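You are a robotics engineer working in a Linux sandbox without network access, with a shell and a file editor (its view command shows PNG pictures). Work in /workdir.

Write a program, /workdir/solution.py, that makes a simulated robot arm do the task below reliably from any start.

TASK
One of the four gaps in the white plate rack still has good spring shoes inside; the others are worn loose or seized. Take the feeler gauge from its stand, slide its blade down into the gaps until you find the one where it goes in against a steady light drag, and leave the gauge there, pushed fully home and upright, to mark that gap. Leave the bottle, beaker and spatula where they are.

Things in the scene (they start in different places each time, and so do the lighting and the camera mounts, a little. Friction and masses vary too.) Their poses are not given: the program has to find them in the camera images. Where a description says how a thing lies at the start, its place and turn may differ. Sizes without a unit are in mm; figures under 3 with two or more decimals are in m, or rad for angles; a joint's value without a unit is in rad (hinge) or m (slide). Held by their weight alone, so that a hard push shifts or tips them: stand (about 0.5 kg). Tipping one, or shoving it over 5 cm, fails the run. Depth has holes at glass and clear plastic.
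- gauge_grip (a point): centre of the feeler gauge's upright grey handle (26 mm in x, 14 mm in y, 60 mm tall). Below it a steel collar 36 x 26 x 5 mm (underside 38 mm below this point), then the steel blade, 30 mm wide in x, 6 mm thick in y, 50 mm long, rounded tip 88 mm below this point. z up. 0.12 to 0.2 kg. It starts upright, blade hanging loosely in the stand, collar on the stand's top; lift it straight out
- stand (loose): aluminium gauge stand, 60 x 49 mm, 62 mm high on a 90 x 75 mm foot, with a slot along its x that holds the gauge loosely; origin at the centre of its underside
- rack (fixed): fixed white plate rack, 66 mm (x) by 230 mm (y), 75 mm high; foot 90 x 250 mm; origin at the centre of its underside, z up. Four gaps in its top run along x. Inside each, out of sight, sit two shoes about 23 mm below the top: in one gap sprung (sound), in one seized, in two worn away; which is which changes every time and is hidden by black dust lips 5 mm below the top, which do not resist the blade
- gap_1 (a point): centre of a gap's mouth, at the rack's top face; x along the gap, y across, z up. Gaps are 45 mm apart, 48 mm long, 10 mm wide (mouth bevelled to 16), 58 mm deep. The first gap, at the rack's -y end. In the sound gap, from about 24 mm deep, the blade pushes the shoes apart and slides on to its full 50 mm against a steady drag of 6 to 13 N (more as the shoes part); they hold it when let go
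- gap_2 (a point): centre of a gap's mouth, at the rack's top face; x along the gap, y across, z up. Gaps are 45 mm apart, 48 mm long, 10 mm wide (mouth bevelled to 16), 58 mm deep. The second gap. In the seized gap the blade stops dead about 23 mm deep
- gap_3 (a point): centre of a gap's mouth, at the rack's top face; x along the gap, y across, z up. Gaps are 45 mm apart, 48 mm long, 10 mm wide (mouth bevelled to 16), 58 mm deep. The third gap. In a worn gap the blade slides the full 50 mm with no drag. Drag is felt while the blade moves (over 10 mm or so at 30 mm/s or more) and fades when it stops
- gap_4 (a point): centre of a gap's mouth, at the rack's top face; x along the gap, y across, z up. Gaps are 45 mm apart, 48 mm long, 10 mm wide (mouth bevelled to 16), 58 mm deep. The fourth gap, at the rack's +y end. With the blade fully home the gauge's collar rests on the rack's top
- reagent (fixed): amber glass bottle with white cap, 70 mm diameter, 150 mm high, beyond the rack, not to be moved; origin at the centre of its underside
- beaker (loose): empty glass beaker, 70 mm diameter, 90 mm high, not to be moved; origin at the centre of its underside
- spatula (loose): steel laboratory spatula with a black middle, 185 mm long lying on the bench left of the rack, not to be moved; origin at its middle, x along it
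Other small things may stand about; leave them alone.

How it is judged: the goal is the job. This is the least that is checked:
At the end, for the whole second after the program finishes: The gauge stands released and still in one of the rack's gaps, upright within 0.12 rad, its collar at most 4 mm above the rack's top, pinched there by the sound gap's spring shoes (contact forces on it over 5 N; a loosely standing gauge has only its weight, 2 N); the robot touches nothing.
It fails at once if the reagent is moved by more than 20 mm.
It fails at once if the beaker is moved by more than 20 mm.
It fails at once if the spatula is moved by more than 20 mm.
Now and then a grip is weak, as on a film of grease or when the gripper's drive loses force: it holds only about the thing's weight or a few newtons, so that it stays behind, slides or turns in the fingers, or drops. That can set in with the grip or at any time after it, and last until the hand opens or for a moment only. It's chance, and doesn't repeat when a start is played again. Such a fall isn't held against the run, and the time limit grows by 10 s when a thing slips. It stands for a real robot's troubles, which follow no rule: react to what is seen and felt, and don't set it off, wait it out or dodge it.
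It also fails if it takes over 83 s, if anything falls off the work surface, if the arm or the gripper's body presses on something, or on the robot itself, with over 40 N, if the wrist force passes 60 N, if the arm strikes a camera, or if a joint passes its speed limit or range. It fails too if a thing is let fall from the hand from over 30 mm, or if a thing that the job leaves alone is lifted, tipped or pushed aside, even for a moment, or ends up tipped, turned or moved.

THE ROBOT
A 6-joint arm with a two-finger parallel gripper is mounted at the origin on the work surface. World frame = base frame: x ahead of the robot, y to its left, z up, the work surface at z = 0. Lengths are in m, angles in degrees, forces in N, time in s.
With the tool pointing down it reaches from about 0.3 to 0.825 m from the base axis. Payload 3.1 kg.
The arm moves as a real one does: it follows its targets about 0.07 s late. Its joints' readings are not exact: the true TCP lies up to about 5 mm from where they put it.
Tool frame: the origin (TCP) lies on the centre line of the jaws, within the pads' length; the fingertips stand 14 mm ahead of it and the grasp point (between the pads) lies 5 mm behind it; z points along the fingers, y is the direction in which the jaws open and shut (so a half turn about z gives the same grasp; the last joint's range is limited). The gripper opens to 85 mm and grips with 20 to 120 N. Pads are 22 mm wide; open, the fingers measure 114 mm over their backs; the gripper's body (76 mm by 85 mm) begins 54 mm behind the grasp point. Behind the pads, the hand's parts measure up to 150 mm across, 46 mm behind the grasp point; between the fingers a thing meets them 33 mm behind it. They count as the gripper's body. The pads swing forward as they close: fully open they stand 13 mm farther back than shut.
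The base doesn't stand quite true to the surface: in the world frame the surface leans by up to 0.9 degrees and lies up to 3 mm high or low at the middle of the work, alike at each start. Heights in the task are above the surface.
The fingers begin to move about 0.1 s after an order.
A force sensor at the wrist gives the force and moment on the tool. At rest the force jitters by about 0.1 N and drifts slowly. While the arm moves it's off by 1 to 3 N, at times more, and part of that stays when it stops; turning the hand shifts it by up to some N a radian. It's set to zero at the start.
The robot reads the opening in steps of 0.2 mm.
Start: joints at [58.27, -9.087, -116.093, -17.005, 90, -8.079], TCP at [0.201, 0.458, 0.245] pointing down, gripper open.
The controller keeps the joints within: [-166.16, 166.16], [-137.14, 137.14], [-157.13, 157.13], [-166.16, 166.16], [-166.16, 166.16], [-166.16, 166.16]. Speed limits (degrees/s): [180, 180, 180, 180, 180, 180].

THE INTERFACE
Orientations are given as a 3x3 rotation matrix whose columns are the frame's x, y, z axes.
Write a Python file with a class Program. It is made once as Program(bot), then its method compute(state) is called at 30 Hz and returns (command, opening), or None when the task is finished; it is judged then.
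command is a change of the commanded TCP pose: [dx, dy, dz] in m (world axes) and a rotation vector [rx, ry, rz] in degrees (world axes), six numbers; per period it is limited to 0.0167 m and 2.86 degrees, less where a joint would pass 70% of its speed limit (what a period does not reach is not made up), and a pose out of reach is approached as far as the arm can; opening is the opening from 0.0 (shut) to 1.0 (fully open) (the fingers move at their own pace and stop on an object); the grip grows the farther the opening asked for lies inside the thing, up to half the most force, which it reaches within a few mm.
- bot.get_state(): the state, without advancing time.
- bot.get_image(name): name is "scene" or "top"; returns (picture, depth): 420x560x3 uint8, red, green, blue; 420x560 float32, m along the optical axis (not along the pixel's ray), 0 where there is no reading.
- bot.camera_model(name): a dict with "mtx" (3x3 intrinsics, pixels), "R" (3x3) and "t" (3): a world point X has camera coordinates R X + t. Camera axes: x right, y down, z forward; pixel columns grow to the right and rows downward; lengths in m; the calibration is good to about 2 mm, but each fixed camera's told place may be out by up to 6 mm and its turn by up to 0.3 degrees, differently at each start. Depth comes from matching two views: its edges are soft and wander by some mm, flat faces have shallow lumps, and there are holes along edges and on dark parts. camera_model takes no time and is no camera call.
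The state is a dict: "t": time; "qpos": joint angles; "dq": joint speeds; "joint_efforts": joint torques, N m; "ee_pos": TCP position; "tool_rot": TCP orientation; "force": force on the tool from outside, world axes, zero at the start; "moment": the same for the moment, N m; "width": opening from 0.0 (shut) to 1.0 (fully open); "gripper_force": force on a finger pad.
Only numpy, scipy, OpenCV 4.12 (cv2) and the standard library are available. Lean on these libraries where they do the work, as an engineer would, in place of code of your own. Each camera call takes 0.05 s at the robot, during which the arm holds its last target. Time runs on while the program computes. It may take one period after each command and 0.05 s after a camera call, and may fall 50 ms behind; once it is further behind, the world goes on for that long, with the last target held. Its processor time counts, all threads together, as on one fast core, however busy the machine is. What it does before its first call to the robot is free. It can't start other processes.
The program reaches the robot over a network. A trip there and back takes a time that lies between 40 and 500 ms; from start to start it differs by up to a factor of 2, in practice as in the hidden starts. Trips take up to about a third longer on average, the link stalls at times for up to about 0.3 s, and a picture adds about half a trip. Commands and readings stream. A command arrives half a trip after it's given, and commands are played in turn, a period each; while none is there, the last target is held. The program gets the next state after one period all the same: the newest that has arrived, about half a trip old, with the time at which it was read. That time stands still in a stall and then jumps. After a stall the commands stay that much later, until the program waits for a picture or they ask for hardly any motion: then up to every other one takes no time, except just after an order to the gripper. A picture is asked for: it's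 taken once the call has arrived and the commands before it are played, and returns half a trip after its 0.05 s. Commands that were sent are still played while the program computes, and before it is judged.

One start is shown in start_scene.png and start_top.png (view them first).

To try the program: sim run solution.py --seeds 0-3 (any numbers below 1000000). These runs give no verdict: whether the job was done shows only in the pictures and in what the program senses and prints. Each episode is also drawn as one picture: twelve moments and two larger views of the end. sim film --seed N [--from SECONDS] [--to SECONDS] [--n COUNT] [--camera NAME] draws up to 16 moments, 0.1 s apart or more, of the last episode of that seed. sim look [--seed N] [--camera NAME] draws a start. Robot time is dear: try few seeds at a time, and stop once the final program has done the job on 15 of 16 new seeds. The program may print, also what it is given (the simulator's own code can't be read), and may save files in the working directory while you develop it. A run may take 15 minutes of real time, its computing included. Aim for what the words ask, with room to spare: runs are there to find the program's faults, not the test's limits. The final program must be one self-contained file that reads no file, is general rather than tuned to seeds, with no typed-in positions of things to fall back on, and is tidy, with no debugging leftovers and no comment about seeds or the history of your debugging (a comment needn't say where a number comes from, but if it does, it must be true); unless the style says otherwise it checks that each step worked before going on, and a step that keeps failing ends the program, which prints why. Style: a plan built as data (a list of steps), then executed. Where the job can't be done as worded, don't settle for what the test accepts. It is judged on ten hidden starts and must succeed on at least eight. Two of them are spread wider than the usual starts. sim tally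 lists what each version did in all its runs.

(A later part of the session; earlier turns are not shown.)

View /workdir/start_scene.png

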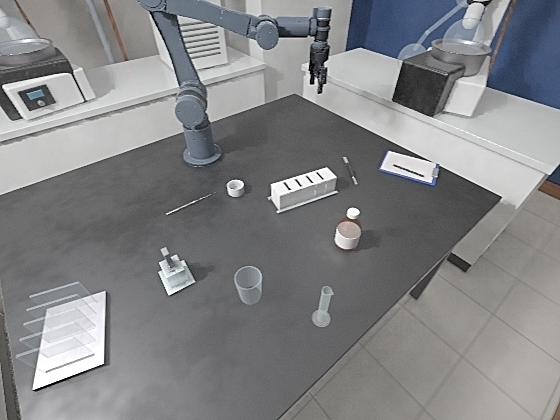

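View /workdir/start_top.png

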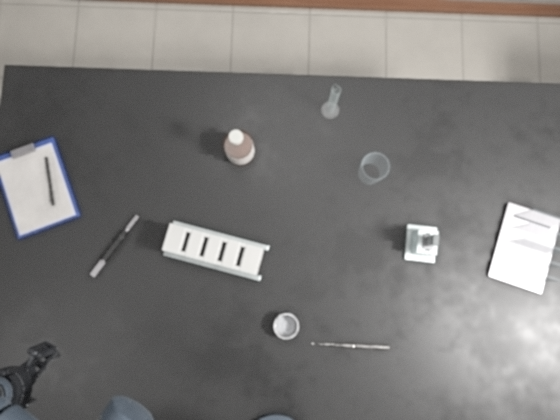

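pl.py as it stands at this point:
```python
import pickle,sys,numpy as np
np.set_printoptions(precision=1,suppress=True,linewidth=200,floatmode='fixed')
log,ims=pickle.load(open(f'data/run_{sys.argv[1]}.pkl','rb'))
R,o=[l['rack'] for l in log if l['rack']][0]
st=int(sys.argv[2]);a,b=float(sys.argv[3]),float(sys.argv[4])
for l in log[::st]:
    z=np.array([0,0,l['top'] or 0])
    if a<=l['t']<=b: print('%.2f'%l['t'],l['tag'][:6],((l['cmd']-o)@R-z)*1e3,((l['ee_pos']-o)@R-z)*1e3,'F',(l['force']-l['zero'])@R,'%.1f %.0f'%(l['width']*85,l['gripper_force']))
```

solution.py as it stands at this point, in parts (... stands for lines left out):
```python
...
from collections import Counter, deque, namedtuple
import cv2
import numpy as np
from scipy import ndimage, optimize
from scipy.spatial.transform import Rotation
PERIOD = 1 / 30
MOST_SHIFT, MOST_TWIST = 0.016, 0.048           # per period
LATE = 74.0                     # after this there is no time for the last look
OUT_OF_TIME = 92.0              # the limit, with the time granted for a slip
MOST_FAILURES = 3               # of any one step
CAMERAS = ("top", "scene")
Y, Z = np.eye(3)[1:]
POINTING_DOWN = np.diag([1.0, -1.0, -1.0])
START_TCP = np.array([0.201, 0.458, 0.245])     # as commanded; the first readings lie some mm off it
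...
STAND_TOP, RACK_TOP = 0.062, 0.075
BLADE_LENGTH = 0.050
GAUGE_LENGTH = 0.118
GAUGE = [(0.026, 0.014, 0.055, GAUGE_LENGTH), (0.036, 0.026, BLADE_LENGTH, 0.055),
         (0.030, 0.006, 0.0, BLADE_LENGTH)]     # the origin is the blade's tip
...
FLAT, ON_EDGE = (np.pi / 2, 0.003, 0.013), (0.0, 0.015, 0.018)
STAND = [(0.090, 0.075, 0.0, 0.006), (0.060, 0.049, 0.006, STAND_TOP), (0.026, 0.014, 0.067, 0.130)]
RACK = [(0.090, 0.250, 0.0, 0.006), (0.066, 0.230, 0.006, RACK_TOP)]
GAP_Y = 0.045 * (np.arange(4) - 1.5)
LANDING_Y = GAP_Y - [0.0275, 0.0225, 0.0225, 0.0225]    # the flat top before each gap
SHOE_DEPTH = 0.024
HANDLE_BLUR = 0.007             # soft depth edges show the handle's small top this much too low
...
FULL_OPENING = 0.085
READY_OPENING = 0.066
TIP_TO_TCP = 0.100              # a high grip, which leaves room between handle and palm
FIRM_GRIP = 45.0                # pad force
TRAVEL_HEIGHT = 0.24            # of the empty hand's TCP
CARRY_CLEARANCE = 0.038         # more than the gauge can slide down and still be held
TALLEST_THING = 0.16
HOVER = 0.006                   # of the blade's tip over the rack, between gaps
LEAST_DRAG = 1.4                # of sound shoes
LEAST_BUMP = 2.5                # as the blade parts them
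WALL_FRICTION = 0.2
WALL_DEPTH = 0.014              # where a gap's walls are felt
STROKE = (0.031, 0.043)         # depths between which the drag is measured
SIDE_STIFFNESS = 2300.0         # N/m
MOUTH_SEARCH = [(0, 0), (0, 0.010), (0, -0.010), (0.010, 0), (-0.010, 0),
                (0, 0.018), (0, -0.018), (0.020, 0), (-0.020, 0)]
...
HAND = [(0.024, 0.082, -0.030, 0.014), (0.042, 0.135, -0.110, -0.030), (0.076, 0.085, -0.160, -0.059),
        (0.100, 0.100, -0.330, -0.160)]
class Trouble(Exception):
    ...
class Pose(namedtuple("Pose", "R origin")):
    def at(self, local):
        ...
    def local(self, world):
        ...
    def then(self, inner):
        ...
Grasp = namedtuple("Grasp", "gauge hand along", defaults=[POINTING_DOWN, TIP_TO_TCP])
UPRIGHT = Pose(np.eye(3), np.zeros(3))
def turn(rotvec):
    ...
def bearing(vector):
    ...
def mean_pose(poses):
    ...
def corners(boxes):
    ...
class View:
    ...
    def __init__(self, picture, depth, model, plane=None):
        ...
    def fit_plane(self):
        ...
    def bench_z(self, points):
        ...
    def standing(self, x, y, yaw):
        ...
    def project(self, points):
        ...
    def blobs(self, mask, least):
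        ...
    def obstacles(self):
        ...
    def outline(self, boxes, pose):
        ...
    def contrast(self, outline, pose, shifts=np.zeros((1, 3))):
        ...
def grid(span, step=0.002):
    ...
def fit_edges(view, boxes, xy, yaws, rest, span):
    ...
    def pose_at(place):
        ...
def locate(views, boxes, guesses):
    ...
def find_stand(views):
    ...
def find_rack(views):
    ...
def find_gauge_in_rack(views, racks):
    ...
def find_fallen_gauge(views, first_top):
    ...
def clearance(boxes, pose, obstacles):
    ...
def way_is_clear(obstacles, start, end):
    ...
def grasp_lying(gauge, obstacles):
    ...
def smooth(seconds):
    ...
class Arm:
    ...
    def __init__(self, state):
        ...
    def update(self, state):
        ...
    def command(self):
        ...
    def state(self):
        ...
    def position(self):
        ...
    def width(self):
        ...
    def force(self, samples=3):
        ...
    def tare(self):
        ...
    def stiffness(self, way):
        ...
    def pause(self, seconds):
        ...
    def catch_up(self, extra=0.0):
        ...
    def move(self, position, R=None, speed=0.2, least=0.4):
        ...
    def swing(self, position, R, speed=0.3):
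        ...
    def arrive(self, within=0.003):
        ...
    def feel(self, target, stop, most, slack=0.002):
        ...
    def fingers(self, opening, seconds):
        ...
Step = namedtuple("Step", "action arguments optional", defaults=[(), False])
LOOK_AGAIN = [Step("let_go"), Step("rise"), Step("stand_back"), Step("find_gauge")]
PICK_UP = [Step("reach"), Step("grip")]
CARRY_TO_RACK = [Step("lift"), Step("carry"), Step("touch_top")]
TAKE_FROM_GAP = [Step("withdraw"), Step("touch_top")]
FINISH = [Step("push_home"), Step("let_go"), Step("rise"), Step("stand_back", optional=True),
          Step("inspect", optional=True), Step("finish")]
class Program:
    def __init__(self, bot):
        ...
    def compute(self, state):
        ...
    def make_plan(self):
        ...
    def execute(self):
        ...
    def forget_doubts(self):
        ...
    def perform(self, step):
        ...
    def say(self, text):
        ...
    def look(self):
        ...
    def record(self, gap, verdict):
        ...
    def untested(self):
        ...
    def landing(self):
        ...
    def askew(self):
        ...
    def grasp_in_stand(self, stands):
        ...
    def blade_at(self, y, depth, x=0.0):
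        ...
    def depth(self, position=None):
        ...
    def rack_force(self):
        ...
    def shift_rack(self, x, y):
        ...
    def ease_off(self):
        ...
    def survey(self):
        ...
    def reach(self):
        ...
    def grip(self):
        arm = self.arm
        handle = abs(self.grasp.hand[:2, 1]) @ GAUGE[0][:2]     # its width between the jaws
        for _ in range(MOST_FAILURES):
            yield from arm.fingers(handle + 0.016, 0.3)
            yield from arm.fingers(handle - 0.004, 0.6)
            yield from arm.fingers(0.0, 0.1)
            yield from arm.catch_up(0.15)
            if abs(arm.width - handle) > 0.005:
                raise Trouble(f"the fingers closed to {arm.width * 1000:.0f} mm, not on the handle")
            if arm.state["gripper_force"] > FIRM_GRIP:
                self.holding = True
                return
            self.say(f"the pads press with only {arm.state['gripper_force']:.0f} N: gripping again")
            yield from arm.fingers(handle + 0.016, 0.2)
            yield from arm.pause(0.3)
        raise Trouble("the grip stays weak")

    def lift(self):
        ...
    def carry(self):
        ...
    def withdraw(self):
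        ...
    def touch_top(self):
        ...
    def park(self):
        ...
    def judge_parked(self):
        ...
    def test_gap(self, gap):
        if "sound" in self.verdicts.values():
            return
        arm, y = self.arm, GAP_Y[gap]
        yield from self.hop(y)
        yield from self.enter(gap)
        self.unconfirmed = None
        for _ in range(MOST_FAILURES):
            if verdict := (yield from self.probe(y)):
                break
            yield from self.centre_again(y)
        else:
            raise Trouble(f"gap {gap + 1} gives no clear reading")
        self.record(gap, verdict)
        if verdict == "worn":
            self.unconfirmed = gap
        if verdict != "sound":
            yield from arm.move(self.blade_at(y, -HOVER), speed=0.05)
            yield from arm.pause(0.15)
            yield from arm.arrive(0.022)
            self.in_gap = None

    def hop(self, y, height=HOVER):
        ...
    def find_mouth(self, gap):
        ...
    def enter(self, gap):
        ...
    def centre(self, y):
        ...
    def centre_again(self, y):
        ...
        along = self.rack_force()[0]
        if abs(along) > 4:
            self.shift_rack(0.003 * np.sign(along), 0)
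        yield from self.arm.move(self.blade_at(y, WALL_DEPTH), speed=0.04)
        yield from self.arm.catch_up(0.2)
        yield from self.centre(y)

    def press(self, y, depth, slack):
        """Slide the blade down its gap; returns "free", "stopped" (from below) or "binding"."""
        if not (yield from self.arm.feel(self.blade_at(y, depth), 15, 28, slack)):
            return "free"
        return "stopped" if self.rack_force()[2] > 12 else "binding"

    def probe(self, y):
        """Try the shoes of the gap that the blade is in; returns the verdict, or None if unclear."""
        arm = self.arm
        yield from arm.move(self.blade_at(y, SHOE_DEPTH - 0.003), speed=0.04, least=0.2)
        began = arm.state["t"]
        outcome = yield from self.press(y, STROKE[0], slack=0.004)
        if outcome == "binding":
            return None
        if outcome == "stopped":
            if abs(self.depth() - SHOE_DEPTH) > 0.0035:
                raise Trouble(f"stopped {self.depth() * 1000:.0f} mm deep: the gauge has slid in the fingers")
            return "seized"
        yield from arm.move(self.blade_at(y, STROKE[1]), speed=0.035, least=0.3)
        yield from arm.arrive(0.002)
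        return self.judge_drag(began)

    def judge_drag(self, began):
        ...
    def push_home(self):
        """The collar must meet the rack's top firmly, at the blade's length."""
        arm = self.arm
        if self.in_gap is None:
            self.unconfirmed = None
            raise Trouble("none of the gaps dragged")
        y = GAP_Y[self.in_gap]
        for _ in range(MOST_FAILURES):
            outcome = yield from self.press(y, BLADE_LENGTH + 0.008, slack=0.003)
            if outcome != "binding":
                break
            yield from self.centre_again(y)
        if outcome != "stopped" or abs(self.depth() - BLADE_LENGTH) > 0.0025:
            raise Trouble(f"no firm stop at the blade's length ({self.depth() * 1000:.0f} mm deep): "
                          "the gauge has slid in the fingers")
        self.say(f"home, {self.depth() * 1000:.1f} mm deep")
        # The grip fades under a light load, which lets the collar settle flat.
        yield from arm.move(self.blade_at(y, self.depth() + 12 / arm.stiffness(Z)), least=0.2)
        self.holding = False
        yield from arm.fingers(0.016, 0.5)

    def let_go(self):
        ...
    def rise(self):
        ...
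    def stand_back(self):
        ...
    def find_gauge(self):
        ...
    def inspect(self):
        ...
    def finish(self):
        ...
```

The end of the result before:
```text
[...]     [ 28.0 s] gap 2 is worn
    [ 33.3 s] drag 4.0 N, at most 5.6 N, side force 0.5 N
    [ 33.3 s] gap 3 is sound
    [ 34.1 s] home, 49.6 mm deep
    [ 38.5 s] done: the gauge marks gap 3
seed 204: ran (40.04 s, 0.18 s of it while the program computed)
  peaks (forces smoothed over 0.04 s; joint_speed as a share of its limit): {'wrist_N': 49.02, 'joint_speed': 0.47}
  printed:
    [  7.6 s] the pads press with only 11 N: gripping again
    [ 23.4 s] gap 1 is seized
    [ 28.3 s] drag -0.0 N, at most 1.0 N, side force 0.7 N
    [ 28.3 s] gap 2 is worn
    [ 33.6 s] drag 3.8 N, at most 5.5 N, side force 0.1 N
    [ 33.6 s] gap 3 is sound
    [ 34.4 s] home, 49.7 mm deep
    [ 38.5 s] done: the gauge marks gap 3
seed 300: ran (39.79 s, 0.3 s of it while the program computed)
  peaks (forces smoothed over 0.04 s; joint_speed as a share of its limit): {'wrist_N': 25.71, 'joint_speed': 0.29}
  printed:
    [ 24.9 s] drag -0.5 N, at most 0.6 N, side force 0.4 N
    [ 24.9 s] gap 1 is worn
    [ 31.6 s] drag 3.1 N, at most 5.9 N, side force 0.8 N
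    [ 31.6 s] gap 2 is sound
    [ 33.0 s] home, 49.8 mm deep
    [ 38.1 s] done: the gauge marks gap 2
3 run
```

```bash
cd /workdir; cat solution.py dev_tail.py inj0.py > dev.py; sim run dev.py --seeds 100 | head -2;  python3 pl.py 112085 2 32.3 36
```

```text
seed 100: ran (40.45 s, 0.23 s of it while the program computed)
  peaks (forces smoothed over 0.04 s; joint_speed as a share of its limit): {'wrist_N': 46.07, 'joint_speed': 0.38}
32.36 probe [  0.1  27.0 -25.8] [ -0.6  27.3 -20.9] F [ 0.0 -0.2  0.9] 12.7 59
32.44 probe [  0.1  27.0 -27.1] [ -0.7  27.2 -21.2] F [ 0.0 -0.3  0.1] 12.7 59
32.51 probe [  0.1  27.0 -28.4] [ -0.6  27.3 -20.9] F [-0.1 -0.5  0.6] 12.7 59
32.55 probe [  0.1  27.0 -28.6] [ -0.3  27.4 -21.0] F [ 0.1 -0.1  0.9] 12.7 59
32.63 probe [  0.1  27.0 -29.5] [ -0.4  27.4 -22.5] F [0.8 0.1 0.9] 12.7 59
32.70 probe [  0.1  27.0 -30.8] [ -0.4  27.1 -24.1] F [-0.4 -0.0  1.4] 12.7 59
32.77 probe [  0.1  27.0 -31.0] [ -0.1  27.2 -24.5] F [-1.8 -0.7  5.1] 12.7 60
32.83 probe [  0.1  27.0 -31.0] [  0.2  27.3 -25.3] F [-2.0 -0.8  6.3] 12.7 60
32.91 probe [  0.1  27.0 -31.0] [  0.2  27.3 -26.6] F [-0.5 -0.3  5.8] 12.7 60
32.98 probe [  0.1  27.0 -32.1] [  0.3  27.1 -27.7] F [-0.2 -0.2  5.1] 12.7 59
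33.04 probe [  0.1  27.0 -35.1] [  0.1  26.9 -29.5] F [ 0.3 -0.1  4.1] 12.7 59
33.11 probe [  0.1  27.0 -38.9] [ -0.1  26.7 -30.5] F [0.7 0.5 3.7] 12.7 59
33.17 probe [  0.1  27.0 -41.9] [ -0.1  26.8 -30.5] F [1.0 0.5 3.6] 12.7 59
33.24 probe [  0.1  27.0 -43.0] [ -0.0  26.8 -30.6] F [0.2 0.4 4.3] 12.7 59
33.30 probe [  0.1  27.0 -43.0] [  0.1  27.0 -31.5] F [-0.5  0.5  5.1] 12.7 59
33.37 probe [  0.1  27.0 -43.0] [ -0.0  26.9 -34.6] F [0.7 0.2 5.4] 12.7 59
33.44 probe [  0.1  27.0 -43.0] [ -0.3  26.9 -39.0] F [1.2 0.3 4.5] 12.7 59
33.51 push_h [  0.1  27.0 -43.6] [ -0.6  26.8 -42.1] F [1.5 0.8 3.0] 12.7 59
33.58 push_h [  0.1  27.0 -44.9] [ -0.7  26.8 -43.3] F [0.7 0.9 3.6] 12.7 59
33.64 push_h [  0.1  27.0 -46.2] [ -0.7  26.9 -43.2] F [0.4 0.3 3.2] 12.7 59
33.69 push_h [  0.1  27.0 -47.5] [ -0.7  26.9 -43.2] F [0.3 0.1 3.2] 12.7 59
33.76 push_h [  0.1  27.0 -48.8] [ -0.7  26.9 -43.2] F [0.2 0.4 3.2] 12.7 59
33.83 push_h [  0.1  27.0 -50.1] [ -0.5  27.2 -43.3] F [-0.6  0.4  4.3] 12.7 59
33.92 push_h [  0.1  27.0 -51.4] [ -0.5  27.2 -44.3] F [-1.0 -0.4  4.1] 12.7 59
33.97 push_h [  0.1  27.0 -52.7] [ -0.5  27.3 -45.1] F [-0.4 -0.2  4.4] 12.7 60
34.03 push_h [  0.1  27.0 -54.0] [ -0.4  27.3 -46.4] F [-0.1 -0.4  3.9] 12.7 60
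34.10 push_h [  0.1  27.0 -55.3] [ -0.4  27.3 -47.7] F [ 0.1 -0.3  5.0] 12.7 60
34.17 push_h [  0.1  27.0 -56.6] [ -0.3  27.2 -49.2] F [ 0.1 -0.2  4.9] 12.7 60
34.24 push_h [  0.1  27.0 -57.0] [ -0.0  27.5 -49.4] F [-5.2 -1.5 12.5] 12.7 61
34.31 push_h [  0.1  27.0 -57.1] [  0.5  27.7 -49.5] F [-6.5 -2.0 16.2] 12.7 61
34.36 push_h [  0.1  27.0 -56.0] [  0.8  28.0 -49.5] F [-6.4 -4.7 19.3] 12.7 62
34.40 push_h [  0.1  27.0 -53.8] [  1.3  28.0 -49.6] F [-10.8  -4.9  24.8] 12.7 62
34.48 push_h [  0.1  27.0 -52.8] [  1.5  28.2 -49.6] F [-19.8 -10.7  34.0] 12.7 64
34.57 push_h [  0.1  27.0 -52.8] [  1.7  28.3 -49.6] F [-24.1 -12.6  38.9] 12.7 64
34.63 push_h [  0.1  27.0 -52.8] [  1.7  28.3 -49.6] F [-24.5 -12.8  39.1] 12.7 64
34.67 push_h [  0.1  27.0 -52.8] [  1.7  28.3 -49.6] F [-24.4 -13.0  39.0] 12.7 64
34.73 push_h [  0.1  27.0 -52.8] [  1.6  28.3 -49.6] F [-22.5 -12.1  36.4] 12.7 64
34.77 push_h [  0.1  27.0 -52.8] [  1.5  28.2 -49.6] F [-15.6  -8.9  32.1] 12.7 63
34.90 push_h [  0.1  27.0 -52.8] [  1.4  28.2 -49.6] F [-12.4  -7.0  31.2] 12.7 63
34.97 push_h [  0.1  27.0 -52.8] [  1.4  28.2 -49.6] F [-12.2  -7.0  31.1] 12.7 63
35.03 let_go [  0.1  27.0 -52.8] [  1.4  28.2 -49.6] F [-12.5  -7.2  31.3] 12.7 63
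35.08 let_go [  0.1  27.0 -52.8] [  1.4  28.2 -49.6] F [-12.3  -7.1  31.2] 12.7 63
35.17 let_go [  0.1  27.0 -52.8] [  1.4  28.2 -49.6] F [-12.2  -7.1  31.2] 12.7 63
35.23 let_go [  0.1  27.0 -52.8] [  1.4  28.2 -49.6] F [-12.3  -7.0  31.2] 12.7 63
35.30 let_go [  0.1  27.0 -52.8] [  1.4  28.3 -49.9] F [-5.7 -3.4 26.1] 13.7 14
35.36 let_go [  0.1  27.0 -52.8] [ -0.8  27.5 -54.1] F [-0.2 -0.1  0.0] 15.0 0
35.42 let_go [  0.1  27.0 -52.8] [ -0.4  27.3 -53.3] F [-0.3  0.8  3.4] 16.6 0
35.49 let_go [  0.1  27.0 -52.8] [ -0.8  26.6 -54.5] F [-0.1  0.2  1.7] 24.2 0
35.56 let_go [  0.1  27.0 -52.8] [ -0.4  26.1 -53.9] F [ 0.8 -0.2  2.7] 32.5 0
35.63 let_go [  0.1  27.0 -52.8] [ -0.9  25.9 -54.9] F [-0.4  0.0  0.7] 42.0 0
35.70 let_go [  0.1  27.0 -52.8] [ -0.5  25.9 -54.1] F [0.1 0.8 2.5] 50.3 0
35.77 let_go [  0.1  27.0 -52.8] [ -1.0  25.7 -55.0] F [0.0 0.1 1.2] 58.6 0
35.83 let_go [  0.1  27.0 -52.8] [ -0.7  25.8 -54.4] F [0.2 0.1 2.7] 65.5 0
35.89 let_go [  0.1  26.9 -50.9] [ -1.0  25.7 -54.9] F [ 0.1 -0.1  1.4] 66.1 0
35.98 let_go [  0.1  26.9 -45.5] [ -0.8  25.9 -54.4] F [ 0.4 -0.3  2.5] 66.1 0
```

```bash
cd /workdir; python3 - <<'E'
s=open('solution.py').read()
def rep(a,b):
    global s
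    assert s.count(a)==1,a
    s=s.replace(a,b)
rep("def press(self, y, depth, slack):","def press(self, y, depth, stop, slack):")
rep("self.blade_at(y, depth), 15, 28, slack)","self.blade_at(y, depth), stop, 25, slack)")
rep('self.rack_force()[2] > 12 else','self.rack_force()[2] > 0.8 * stop else')
rep("self.press(y, STROKE[0], slack=0.004)","self.press(y, STROKE[0], stop=14, slack=0.004)")
rep('''        for _ in range(MOST_FAILURES):
            outcome = yield from self.press(y, BLADE_LENGTH + 0.008, slack=0.003)
''','''        beyond = 18 / arm.stiffness(Z)
        for _ in range(MOST_FAILURES):
            outcome = yield from self.press(y, BLADE_LENGTH + beyond, stop=11, slack=beyond - 0.0015)
''')
rep("self.depth() + 12 / arm.stiffness(Z)","self.depth() + 10 / arm.stiffness(Z)")
open('solution.py','w').write(s)
E
sim run solution.py --seeds 100,204 | grep -v drawn; cat solution.py dev_tail.py inj2.py > dev2.py; sim run dev2.py --seeds 2,4 | grep -v drawn
```

```text
seed 100: ran (40.7 s, 0.23 s of it while the program computed)
  peaks (forces smoothed over 0.04 s; joint_speed as a share of its limit): {'wrist_N': 32.86, 'joint_speed': 0.38}
  printed:
    [ 22.8 s] drag 0.3 N, at most 1.9 N, side force 4.9 N
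    [ 22.8 s] gap 1 is worn
    [ 28.3 s] drag -0.3 N, at most 0.6 N, side force 0.3 N
    [ 28.3 s] gap 2 is worn
    [ 33.8 s] drag 4.1 N, at most 6.2 N, side force 0.8 N
    [ 33.8 s] gap 3 is sound
    [ 34.6 s] home, 49.4 mm deep
    [ 39.1 s] done: the gauge marks gap 3
seed 204: ran (38.49 s, 0.31 s of it while the program computed)
  peaks (forces smoothed over 0.04 s; joint_speed as a share of its limit): {'wrist_N': 33.22, 'joint_speed': 0.47}
  printed:
    [ 21.5 s] gap 1 is seized
    [ 26.6 s] drag -0.1 N, at most 0.6 N, side force 0.3 N
    [ 26.6 s] gap 2 is worn
    [ 31.9 s] drag 3.8 N, at most 5.2 N, side force 0.9 N
    [ 31.9 s] gap 3 is sound
    [ 32.8 s] home, 49.7 mm deep
    [ 36.9 s] done: the gauge marks gap 3
2 run
seed 2: ran (64.24 s, 0.24 s of it while the program computed)
  peaks (forces smoothed over 0.04 s; joint_speed as a share of its limit): {'wrist_N': 19.43, 'joint_speed': 0.36}
  printed:
    [ 26.3 s] drag -0.5 N, at most 0.5 N, side force 0.5 N
    [ 26.3 s] gap 1 is worn
    inject 29.84170000000066 enter 0.0139
    [ 34.1 s] drag 3.1 N, at most 6.7 N, side force 0.4 N
    [ 34.1 s] gap 2 is sound
    [ 35.6 s] push_home: no firm stop at the blade's length (52 mm deep): the gauge has slid in the fingers
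    [ 40.4 s] the gauge stands in gap 2, 50 mm deep
    [ 56.4 s] drag 2.8 N, at most 5.7 N, side force 0.4 N
    [ 56.4 s] gap 2 is sound
    [ 57.8 s] home, 49.7 mm deep
    [ 62.6 s] done: the gauge marks gap 2
    key 189859 lag 0.55 shift [-0.1 -1.   0. ] top 2.1 | survey 0.0, reach 1.1, grip 6.4, lift 8.1, carry 9.3, touch_top 11.3, hop 16.5, enter 17.9, centre 19.8, probe 23.5, hop 27.4, enter 29.3, probe 31.3, push_home 34.1, let_go 36.3, stand_back 38.2, find_gauge 39.1, reach 40.4, grip 43.4, withdraw 45.1, hop 46.3, touch_top 47.5, hop 50.7, enter 51.9, probe 53.7, push_home 56.4, let_go 58.5, stand_back 60.3, inspect 61.3
seed 4: ran (58.5 s, 0.3 s of it while the program computed)
  peaks (forces smoothed over 0.04 s; joint_speed as a share of its limit): {'wrist_N': 18.34, 'joint_speed': 0.3}
  printed:
    [ 24.4 s] gap 1 is seized
    inject 30.183366666667272 probe 0.015
    [ 30.5 s] drag 2.6 N, at most 5.4 N, side force 0.6 N
    [ 30.5 s] gap 2 is sound
    [ 31.5 s] push_home: no firm stop at the blade's length (52 mm deep): the gauge has slid in the fingers
    [ 36.5 s] the gauge stands in gap 2, 45 mm deep
    [ 50.9 s] drag 3.1 N, at most 5.5 N, side force 0.2 N
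    [ 50.9 s] gap 2 is sound
    [ 51.9 s] home, 49.6 mm deep
    [ 56.8 s] done: the gauge marks gap 2
    key 29104 lag 0.52 shift [ 0.   4.6 -0. ] top 6.4 | survey 0.0, reach 1.0, grip 6.8, lift 8.5, carry 9.7, touch_top 12.0, hop 16.2, enter 17.3, centre 18.7, probe 23.1, hop 25.3, enter 27.0, probe 28.3, push_home 30.5, let_go 32.2, stand_back 34.0, find_gauge 35.4, reach 36.5, grip 39.9, withdraw 41.6, hop 42.7, touch_top 43.6, hop 46.2, enter 47.3, probe 48.6, push_home 50.9, let_go 52.6, stand_back 54.4, inspect 55.8
2 run
```

```bash
cd /workdir; md5sum solution.py; sim run solution.py --seeds 400-407 | tee f1.txt | grep -v drawn
```

```text
688c96b3e4021bee8508c173cbc7d824  solution.py
seed 400: ran (34.32 s, 0.28 s of it while the program computed)
  peaks (forces smoothed over 0.04 s; joint_speed as a share of its limit): {'wrist_N': 20.77, 'joint_speed': 0.24}
  printed:
    [ 26.5 s] drag 3.3 N, at most 6.3 N, side force 0.4 N
    [ 26.5 s] gap 1 is sound
    [ 27.6 s] home, 49.8 mm deep
    [ 32.6 s] done: the gauge marks gap 1
seed 401: ran (55.3 s, 0.19 s of it while the program computed)
  peaks (forces smoothed over 0.04 s; joint_speed as a share of its limit): {'wrist_N': 19.94, 'joint_speed': 0.29}
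  printed:
    [ 25.3 s] drag 4.1 N, at most 6.1 N, side force 0.5 N
    [ 25.3 s] gap 1 is sound
    [ 26.4 s] push_home: no firm stop at the blade's length (52 mm deep): the gauge has slid in the fingers
    [ 31.9 s] the gauge stands in gap 1, 50 mm deep
    [ 47.4 s] drag 4.0 N, at most 5.6 N, side force 0.7 N
    [ 47.4 s] gap 1 is sound
    [ 48.4 s] home, 49.7 mm deep
    [ 53.5 s] done: the gauge marks gap 1
seed 402: ran (42.18 s, 0.23 s of it while the program computed)
  peaks (forces smoothed over 0.04 s; joint_speed as a share of its limit): {'wrist_N': 21.36, 'joint_speed': 0.31}
  printed:
    [ 20.5 s] drag 0.3 N, at most 0.7 N, side force 0.2 N
    [ 20.5 s] gap 1 is worn
    [ 25.8 s] drag 0.6 N, at most 0.7 N, side force 0.3 N
    [ 25.8 s] gap 2 is worn
    [ 30.5 s] gap 3 is seized
    [ 35.6 s] drag 4.0 N, at most 5.3 N, side force 0.4 N
    [ 35.6 s] gap 4 is sound
    [ 36.5 s] home, 49.8 mm deep
    [ 40.6 s] done: the gauge marks gap 4
seed 403: ran (29.59 s, 0.37 s of it while the program computed)
  peaks (forces smoothed over 0.04 s; joint_speed as a share of its limit): {'wrist_N': 19.34, 'joint_speed': 0.31}
  printed:
    [ 22.5 s] drag 3.5 N, at most 5.9 N, side force 0.2 N
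    [ 22.5 s] gap 1 is sound
    [ 23.6 s] home, 49.6 mm deep
    [ 28.1 s] done: the gauge marks gap 1
seed 404: ran (40.66 s, 0.2 s of it while the program computed)
  peaks (forces smoothed over 0.04 s; joint_speed as a share of its limit): {'wrist_N': 18.68, 'joint_speed': 0.28}
  printed:
    [ 19.6 s] drag -0.5 N, at most 0.2 N, side force 0.5 N
    [ 19.6 s] gap 1 is worn
    [ 24.6 s] drag 0.1 N, at most 0.6 N, side force 0.2 N
    [ 24.6 s] gap 2 is worn
    [ 29.2 s] gap 3 is seized
    [ 34.1 s] drag 3.6 N, at most 5.3 N, side force 0.1 N
    [ 34.1 s] gap 4 is sound
    [ 35.0 s] home, 50.0 mm deep
    [ 39.1 s] done: the gauge marks gap 4
seed 405: ran (36.18 s, 0.31 s of it while the program computed)
  peaks (forces smoothed over 0.04 s; joint_speed as a share of its limit): {'wrist_N': 18.65, 'joint_speed': 0.29}
  printed:
    [ 22.6 s] drag -0.1 N, at most 0.9 N, side force 0.3 N
    [ 22.6 s] gap 1 is worn
    [ 28.9 s] drag 3.0 N, at most 5.7 N, side force 0.5 N
    [ 28.9 s] gap 2 is sound
    [ 29.9 s] home, 49.5 mm deep
    [ 34.6 s] done: the gauge marks gap 2
seed 406: ran (39.96 s, 0.28 s of it while the program computed)
  peaks (forces smoothed over 0.04 s; joint_speed as a share of its limit): {'wrist_N': 20.27, 'joint_speed': 0.3}
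  printed:
    [ 21.3 s] gap 1 is seized
    [ 27.1 s] drag 0.0 N, at most 0.3 N, side force 0.5 N
    [ 27.1 s] gap 2 is worn
    [ 33.0 s] drag 3.0 N, at most 5.5 N, side force 0.4 N
    [ 33.0 s] gap 3 is sound
    [ 33.9 s] home, 49.7 mm deep
    [ 38.3 s] done: the gauge marks gap 3
seed 407: ran (27.88 s, 0.24 s of it while the program computed)
  peaks (forces smoothed over 0.04 s; joint_speed as a share of its limit): {'wrist_N': 20.63, 'joint_speed': 0.49}
  printed:
    [ 21.1 s] drag 3.6 N, at most 6.9 N, side force 0.6 N
    [ 21.1 s] gap 1 is sound
    [ 22.0 s] home, 49.7 mm deep
    [ 26.3 s] done: the gauge marks gap 1
8 run
```

```bash
cd /workdir; sim run solution.py --seeds 408-415 | tee f2.txt | grep -v drawn; python3 - <<'E'
import re,cv2,numpy as np
fs=re.findall(r'picture: (\S+)',open('f1.txt').read()+open('f2.txt').read())
T=[]
for f in fs:
    im=cv2.imread(f)[675+100:675+400,600+100:600+480].copy();cv2.putText(im,f[-7:-4],(5,20),0,.7,(0,255,255),2);T.append(cv2.resize(im,None,fx=1.3,fy=1.3,interpolation=cv2.INTER_CUBIC))
cv2.imwrite('pics/ends.png',np.vstack([np.hstack(T[i:i+4]) for i in range(0,16,4)]))
E
```

View /workdir/pics/ends.png

```text
seed 408: ran (38.09 s, 0.25 s of it while the program computed)
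  peaks (forces smoothed over 0.04 s; joint_speed as a share of its limit): {'wrist_N': 18.29, 'joint_speed': 0.29}
  printed:
    [ 21.4 s] drag -0.4 N, at most 1.1 N, side force 0.5 N
    [ 21.4 s] gap 1 is worn
    [ 26.3 s] gap 2 is seized
    [ 31.7 s] drag 3.0 N, at most 5.4 N, side force 0.1 N
    [ 31.7 s] gap 3 is sound
    [ 32.7 s] home, 49.7 mm deep
    [ 36.6 s] done: the gauge marks gap 3
seed 409: ran (40.38 s, 0.25 s of it while the program computed)
  peaks (forces smoothed over 0.04 s; joint_speed as a share of its limit): {'wrist_N': 21.28, 'joint_speed': 0.24}
  printed:
    [ 23.1 s] drag -0.1 N, at most 0.5 N, side force 0.2 N
    [ 23.1 s] gap 1 is worn
    [ 28.2 s] gap 2 is seized
    [ 33.4 s] drag 4.1 N, at most 6.6 N, side force 0.6 N
    [ 33.4 s] gap 3 is sound
    [ 34.3 s] home, 49.7 mm deep
    [ 38.8 s] done: the gauge marks gap 3
seed 410: ran (48.61 s, 0.17 s of it while the program computed)
  peaks (forces smoothed over 0.04 s; joint_speed as a share of its limit): {'wrist_N': 20.85, 'joint_speed': 0.3}
  printed:
    [ 23.7 s] drag -0.1 N, at most 0.8 N, side force 0.1 N
    [ 23.7 s] gap 1 is worn
    [ 29.1 s] gap 2 is seized
    [ 35.4 s] drag -0.1 N, at most 0.4 N, side force 0.3 N
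    [ 35.4 s] gap 3 is worn
    [ 41.6 s] drag 4.0 N, at most 5.9 N, side force 0.6 N
    [ 41.6 s] gap 4 is sound
    [ 42.6 s] home, 50.0 mm deep
    [ 47.0 s] done: the gauge marks gap 4
seed 411: ran (32.02 s, 0.35 s of it while the program computed)
  peaks (forces smoothed over 0.04 s; joint_speed as a share of its limit): {'wrist_N': 18.87, 'joint_speed': 0.3}
  printed:
    [ 24.3 s] drag 3.8 N, at most 5.9 N, side force 0.2 N
    [ 24.3 s] gap 1 is sound
    [ 25.5 s] home, 49.7 mm deep
    [ 30.4 s] done: the gauge marks gap 1
seed 412: ran (47.58 s, 0.32 s of it while the program computed)
  peaks (forces smoothed over 0.04 s; joint_speed as a share of its limit): {'wrist_N': 19.05, 'joint_speed': 0.29}
  printed:
    [ 25.2 s] drag 0.1 N, at most 0.6 N, side force 0.1 N
    [ 25.2 s] gap 1 is worn
    [ 32.8 s] drag 0.3 N, at most 1.0 N, side force 0.1 N
    [ 32.8 s] gap 2 is worn
    [ 40.0 s] drag 3.5 N, at most 6.0 N, side force 0.5 N
    [ 40.0 s] gap 3 is sound
    [ 41.3 s] home, 50.1 mm deep
    [ 45.9 s] done: the gauge marks gap 3
seed 413: ran (55.13 s, 0.42 s of it while the program computed)
  peaks (forces smoothed over 0.04 s; joint_speed as a share of its limit): {'wrist_N': 18.03, 'joint_speed': 0.26}
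  printed:
    [ 26.7 s] drag 0.2 N, at most 0.5 N, side force 0.3 N
    [ 26.7 s] gap 1 is worn
    [ 33.3 s] gap 2 is seized
    [ 40.3 s] drag -0.5 N, at most 0.5 N, side force 0.1 N
    [ 40.3 s] gap 3 is worn
    [ 47.6 s] drag 2.2 N, at most 4.6 N, side force 0.8 N
    [ 47.6 s] gap 4 is sound
    [ 49.0 s] home, 50.2 mm deep
    [ 53.5 s] done: the gauge marks gap 4
seed 414: ran (40.78 s, 0.25 s of it while the program computed)
  peaks (forces smoothed over 0.04 s; joint_speed as a share of its limit): {'wrist_N': 17.97, 'joint_speed': 0.33}
  printed:
    [ 26.8 s] gap 1 is seized
    [ 32.9 s] drag 3.3 N, at most 5.4 N, side force 0.3 N
    [ 32.9 s] gap 2 is sound
    [ 34.0 s] home, 49.6 mm deep
    [ 39.1 s] done: the gauge marks gap 2
seed 415: ran (36.95 s, 0.27 s of it while the program computed)
  peaks (forces smoothed over 0.04 s; joint_speed as a share of its limit): {'wrist_N': 20.82, 'joint_speed': 0.28}
  printed:
    [ 24.1 s] drag 0.3 N, at most 0.6 N, side force 0.4 N
    [ 24.1 s] gap 1 is worn
    [ 29.9 s] drag 3.3 N, at most 6.1 N, side force 0.4 N
    [ 29.9 s] gap 2 is sound
    [ 31.0 s] home, 49.6 mm deep
    [ 35.4 s] done: the gauge marks gap 2
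8 run
```

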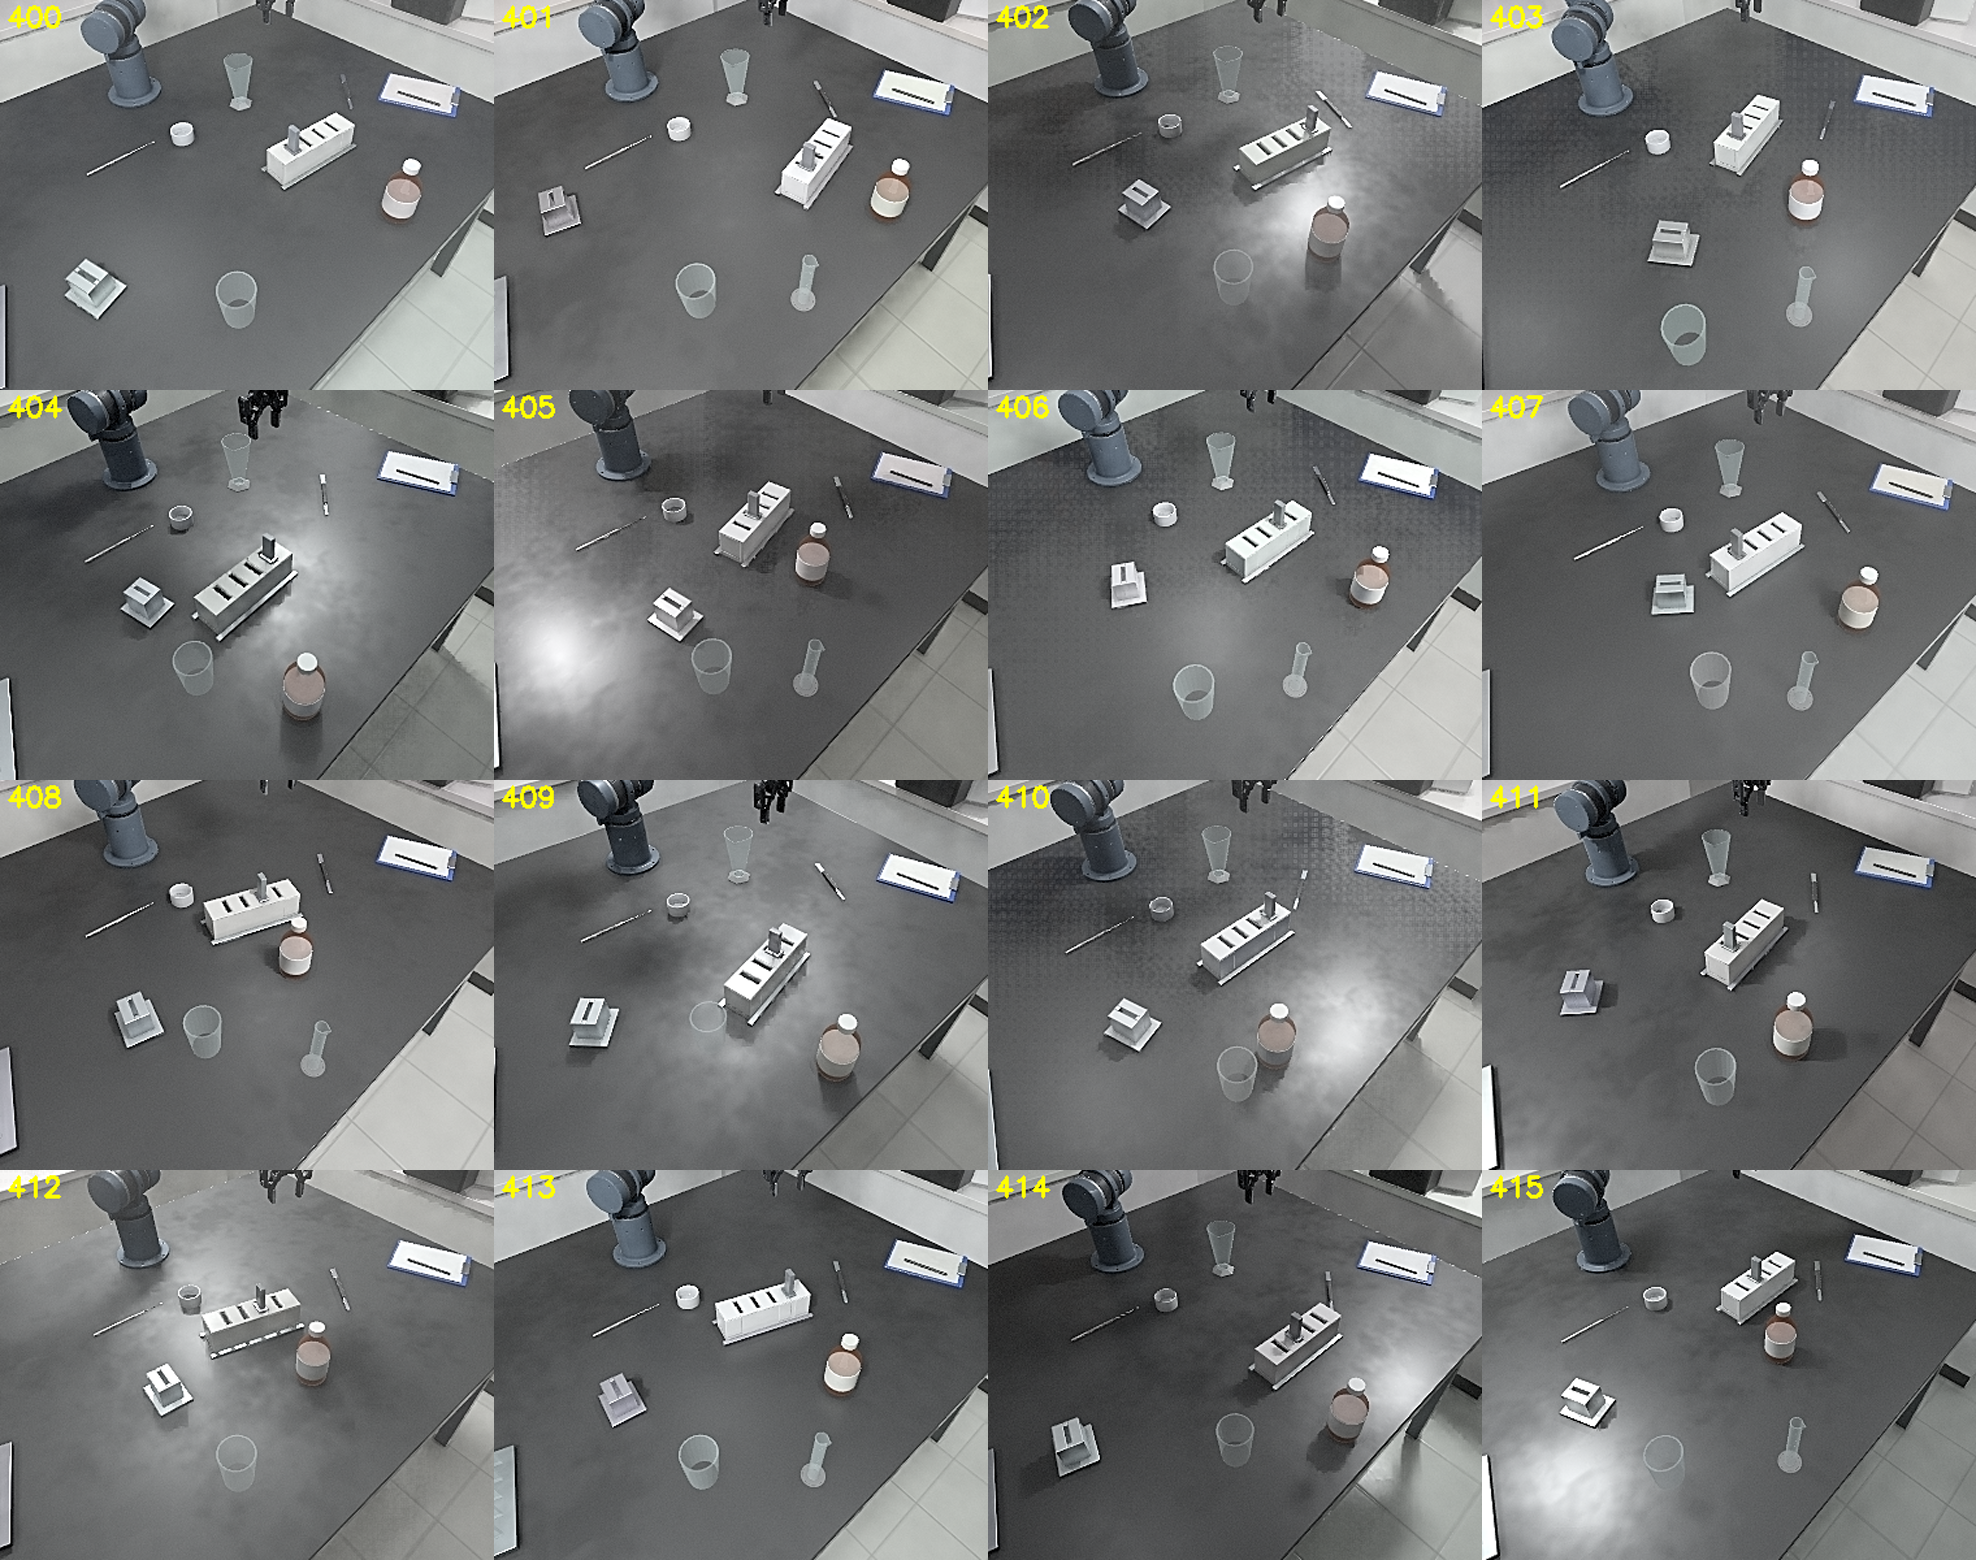

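```bash
cd /workdir; md5sum solution.py; sim tally solution.py | tail -30; python3 - <<'E'
import re
s=open('solution.py').read()
print('used once:',[n for n in set(re.findall(r'\b[A-Z][A-Z_]{2,}\b',s))|set(re.findall(r'def (\w+)',s)) if len(re.findall(r'\b'+n+r'\b',s))<2])
print(re.findall(r'.*(?:seed|open\(|pickle|debug).*',s),len(s.splitlines()))
E
mkdir -p dev && mv cap.py dev*.py exp*.py inj*.py per.py pl.py t?.py v*.py sol_v?.txt o.txt f?.txt data dev/; rm -rf __pycache__; ls
```

```text
688c96b3e4021bee8508c173cbc7d824  solution.py
versions 1-8: 34 runs
version 9, dev1.py: 2 runs, on seeds 22-23; peak wrist force 26 N, highest fall 74 mm, largest shift of a thing to be left alone 3 mm
version 10, solution.py: 8 runs, on seeds 100-107; peak wrist force 28 N, highest fall 0 mm, largest shift of a thing to be left alone 3 mm
version 11, dev.py: 1 runs, on seeds 100; peak wrist force 17 N, highest fall 0 mm, largest shift of a thing to be left alone 2 mm
version 12, dev.py: 2 runs, on seeds 100,106; peak wrist force 27 N, highest fall 0 mm, largest shift of a thing to be left alone 3 mm
version 13, solution.py: 8 runs, on seeds 200-207; peak wrist force 30 N, highest fall 0 mm, largest shift of a thing to be left alone 4 mm
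version 14, dev.py: 1 runs, on seeds 204; peak wrist force 28 N, highest fall 0 mm, largest shift of a thing to be left alone 3 mm
version 15, solution.py: 9 runs, on seeds 204,300-307; peak wrist force 28 N, highest fall 0 mm, largest shift of a thing to be left alone 3 mm
version 16, dev.py: 1 runs, on seeds 300; peak wrist force 19 N, highest fall 0 mm, largest shift of a thing to be left alone 0 mm
version 17, solution.py: 3 runs, on seeds 100,204,300; peak wrist force 49 N, highest fall 0 mm, largest shift of a thing to be left alone 3 mm
version 18, dev.py: 1 runs, on seeds 100; peak wrist force 46 N, highest fall 0 mm, largest shift of a thing to be left alone 2 mm
version 19, solution.py as it stands: 18 runs, on seeds 100,204,400-415; peak wrist force 33 N, highest fall 0 mm, largest shift of a thing to be left alone 6 mm
version 20, dev2.py: 2 runs, on seeds 2,4; peak wrist force 19 N, highest fall 0 mm, largest shift of a thing to be left alone 3 mm
used once: ['INTER_CUBIC', 'compute', 'MORPH_CLOSE', 'CC_STAT_AREA']
[] 913
dev
pics
solution.py
start_scene.png
start_top.png
```

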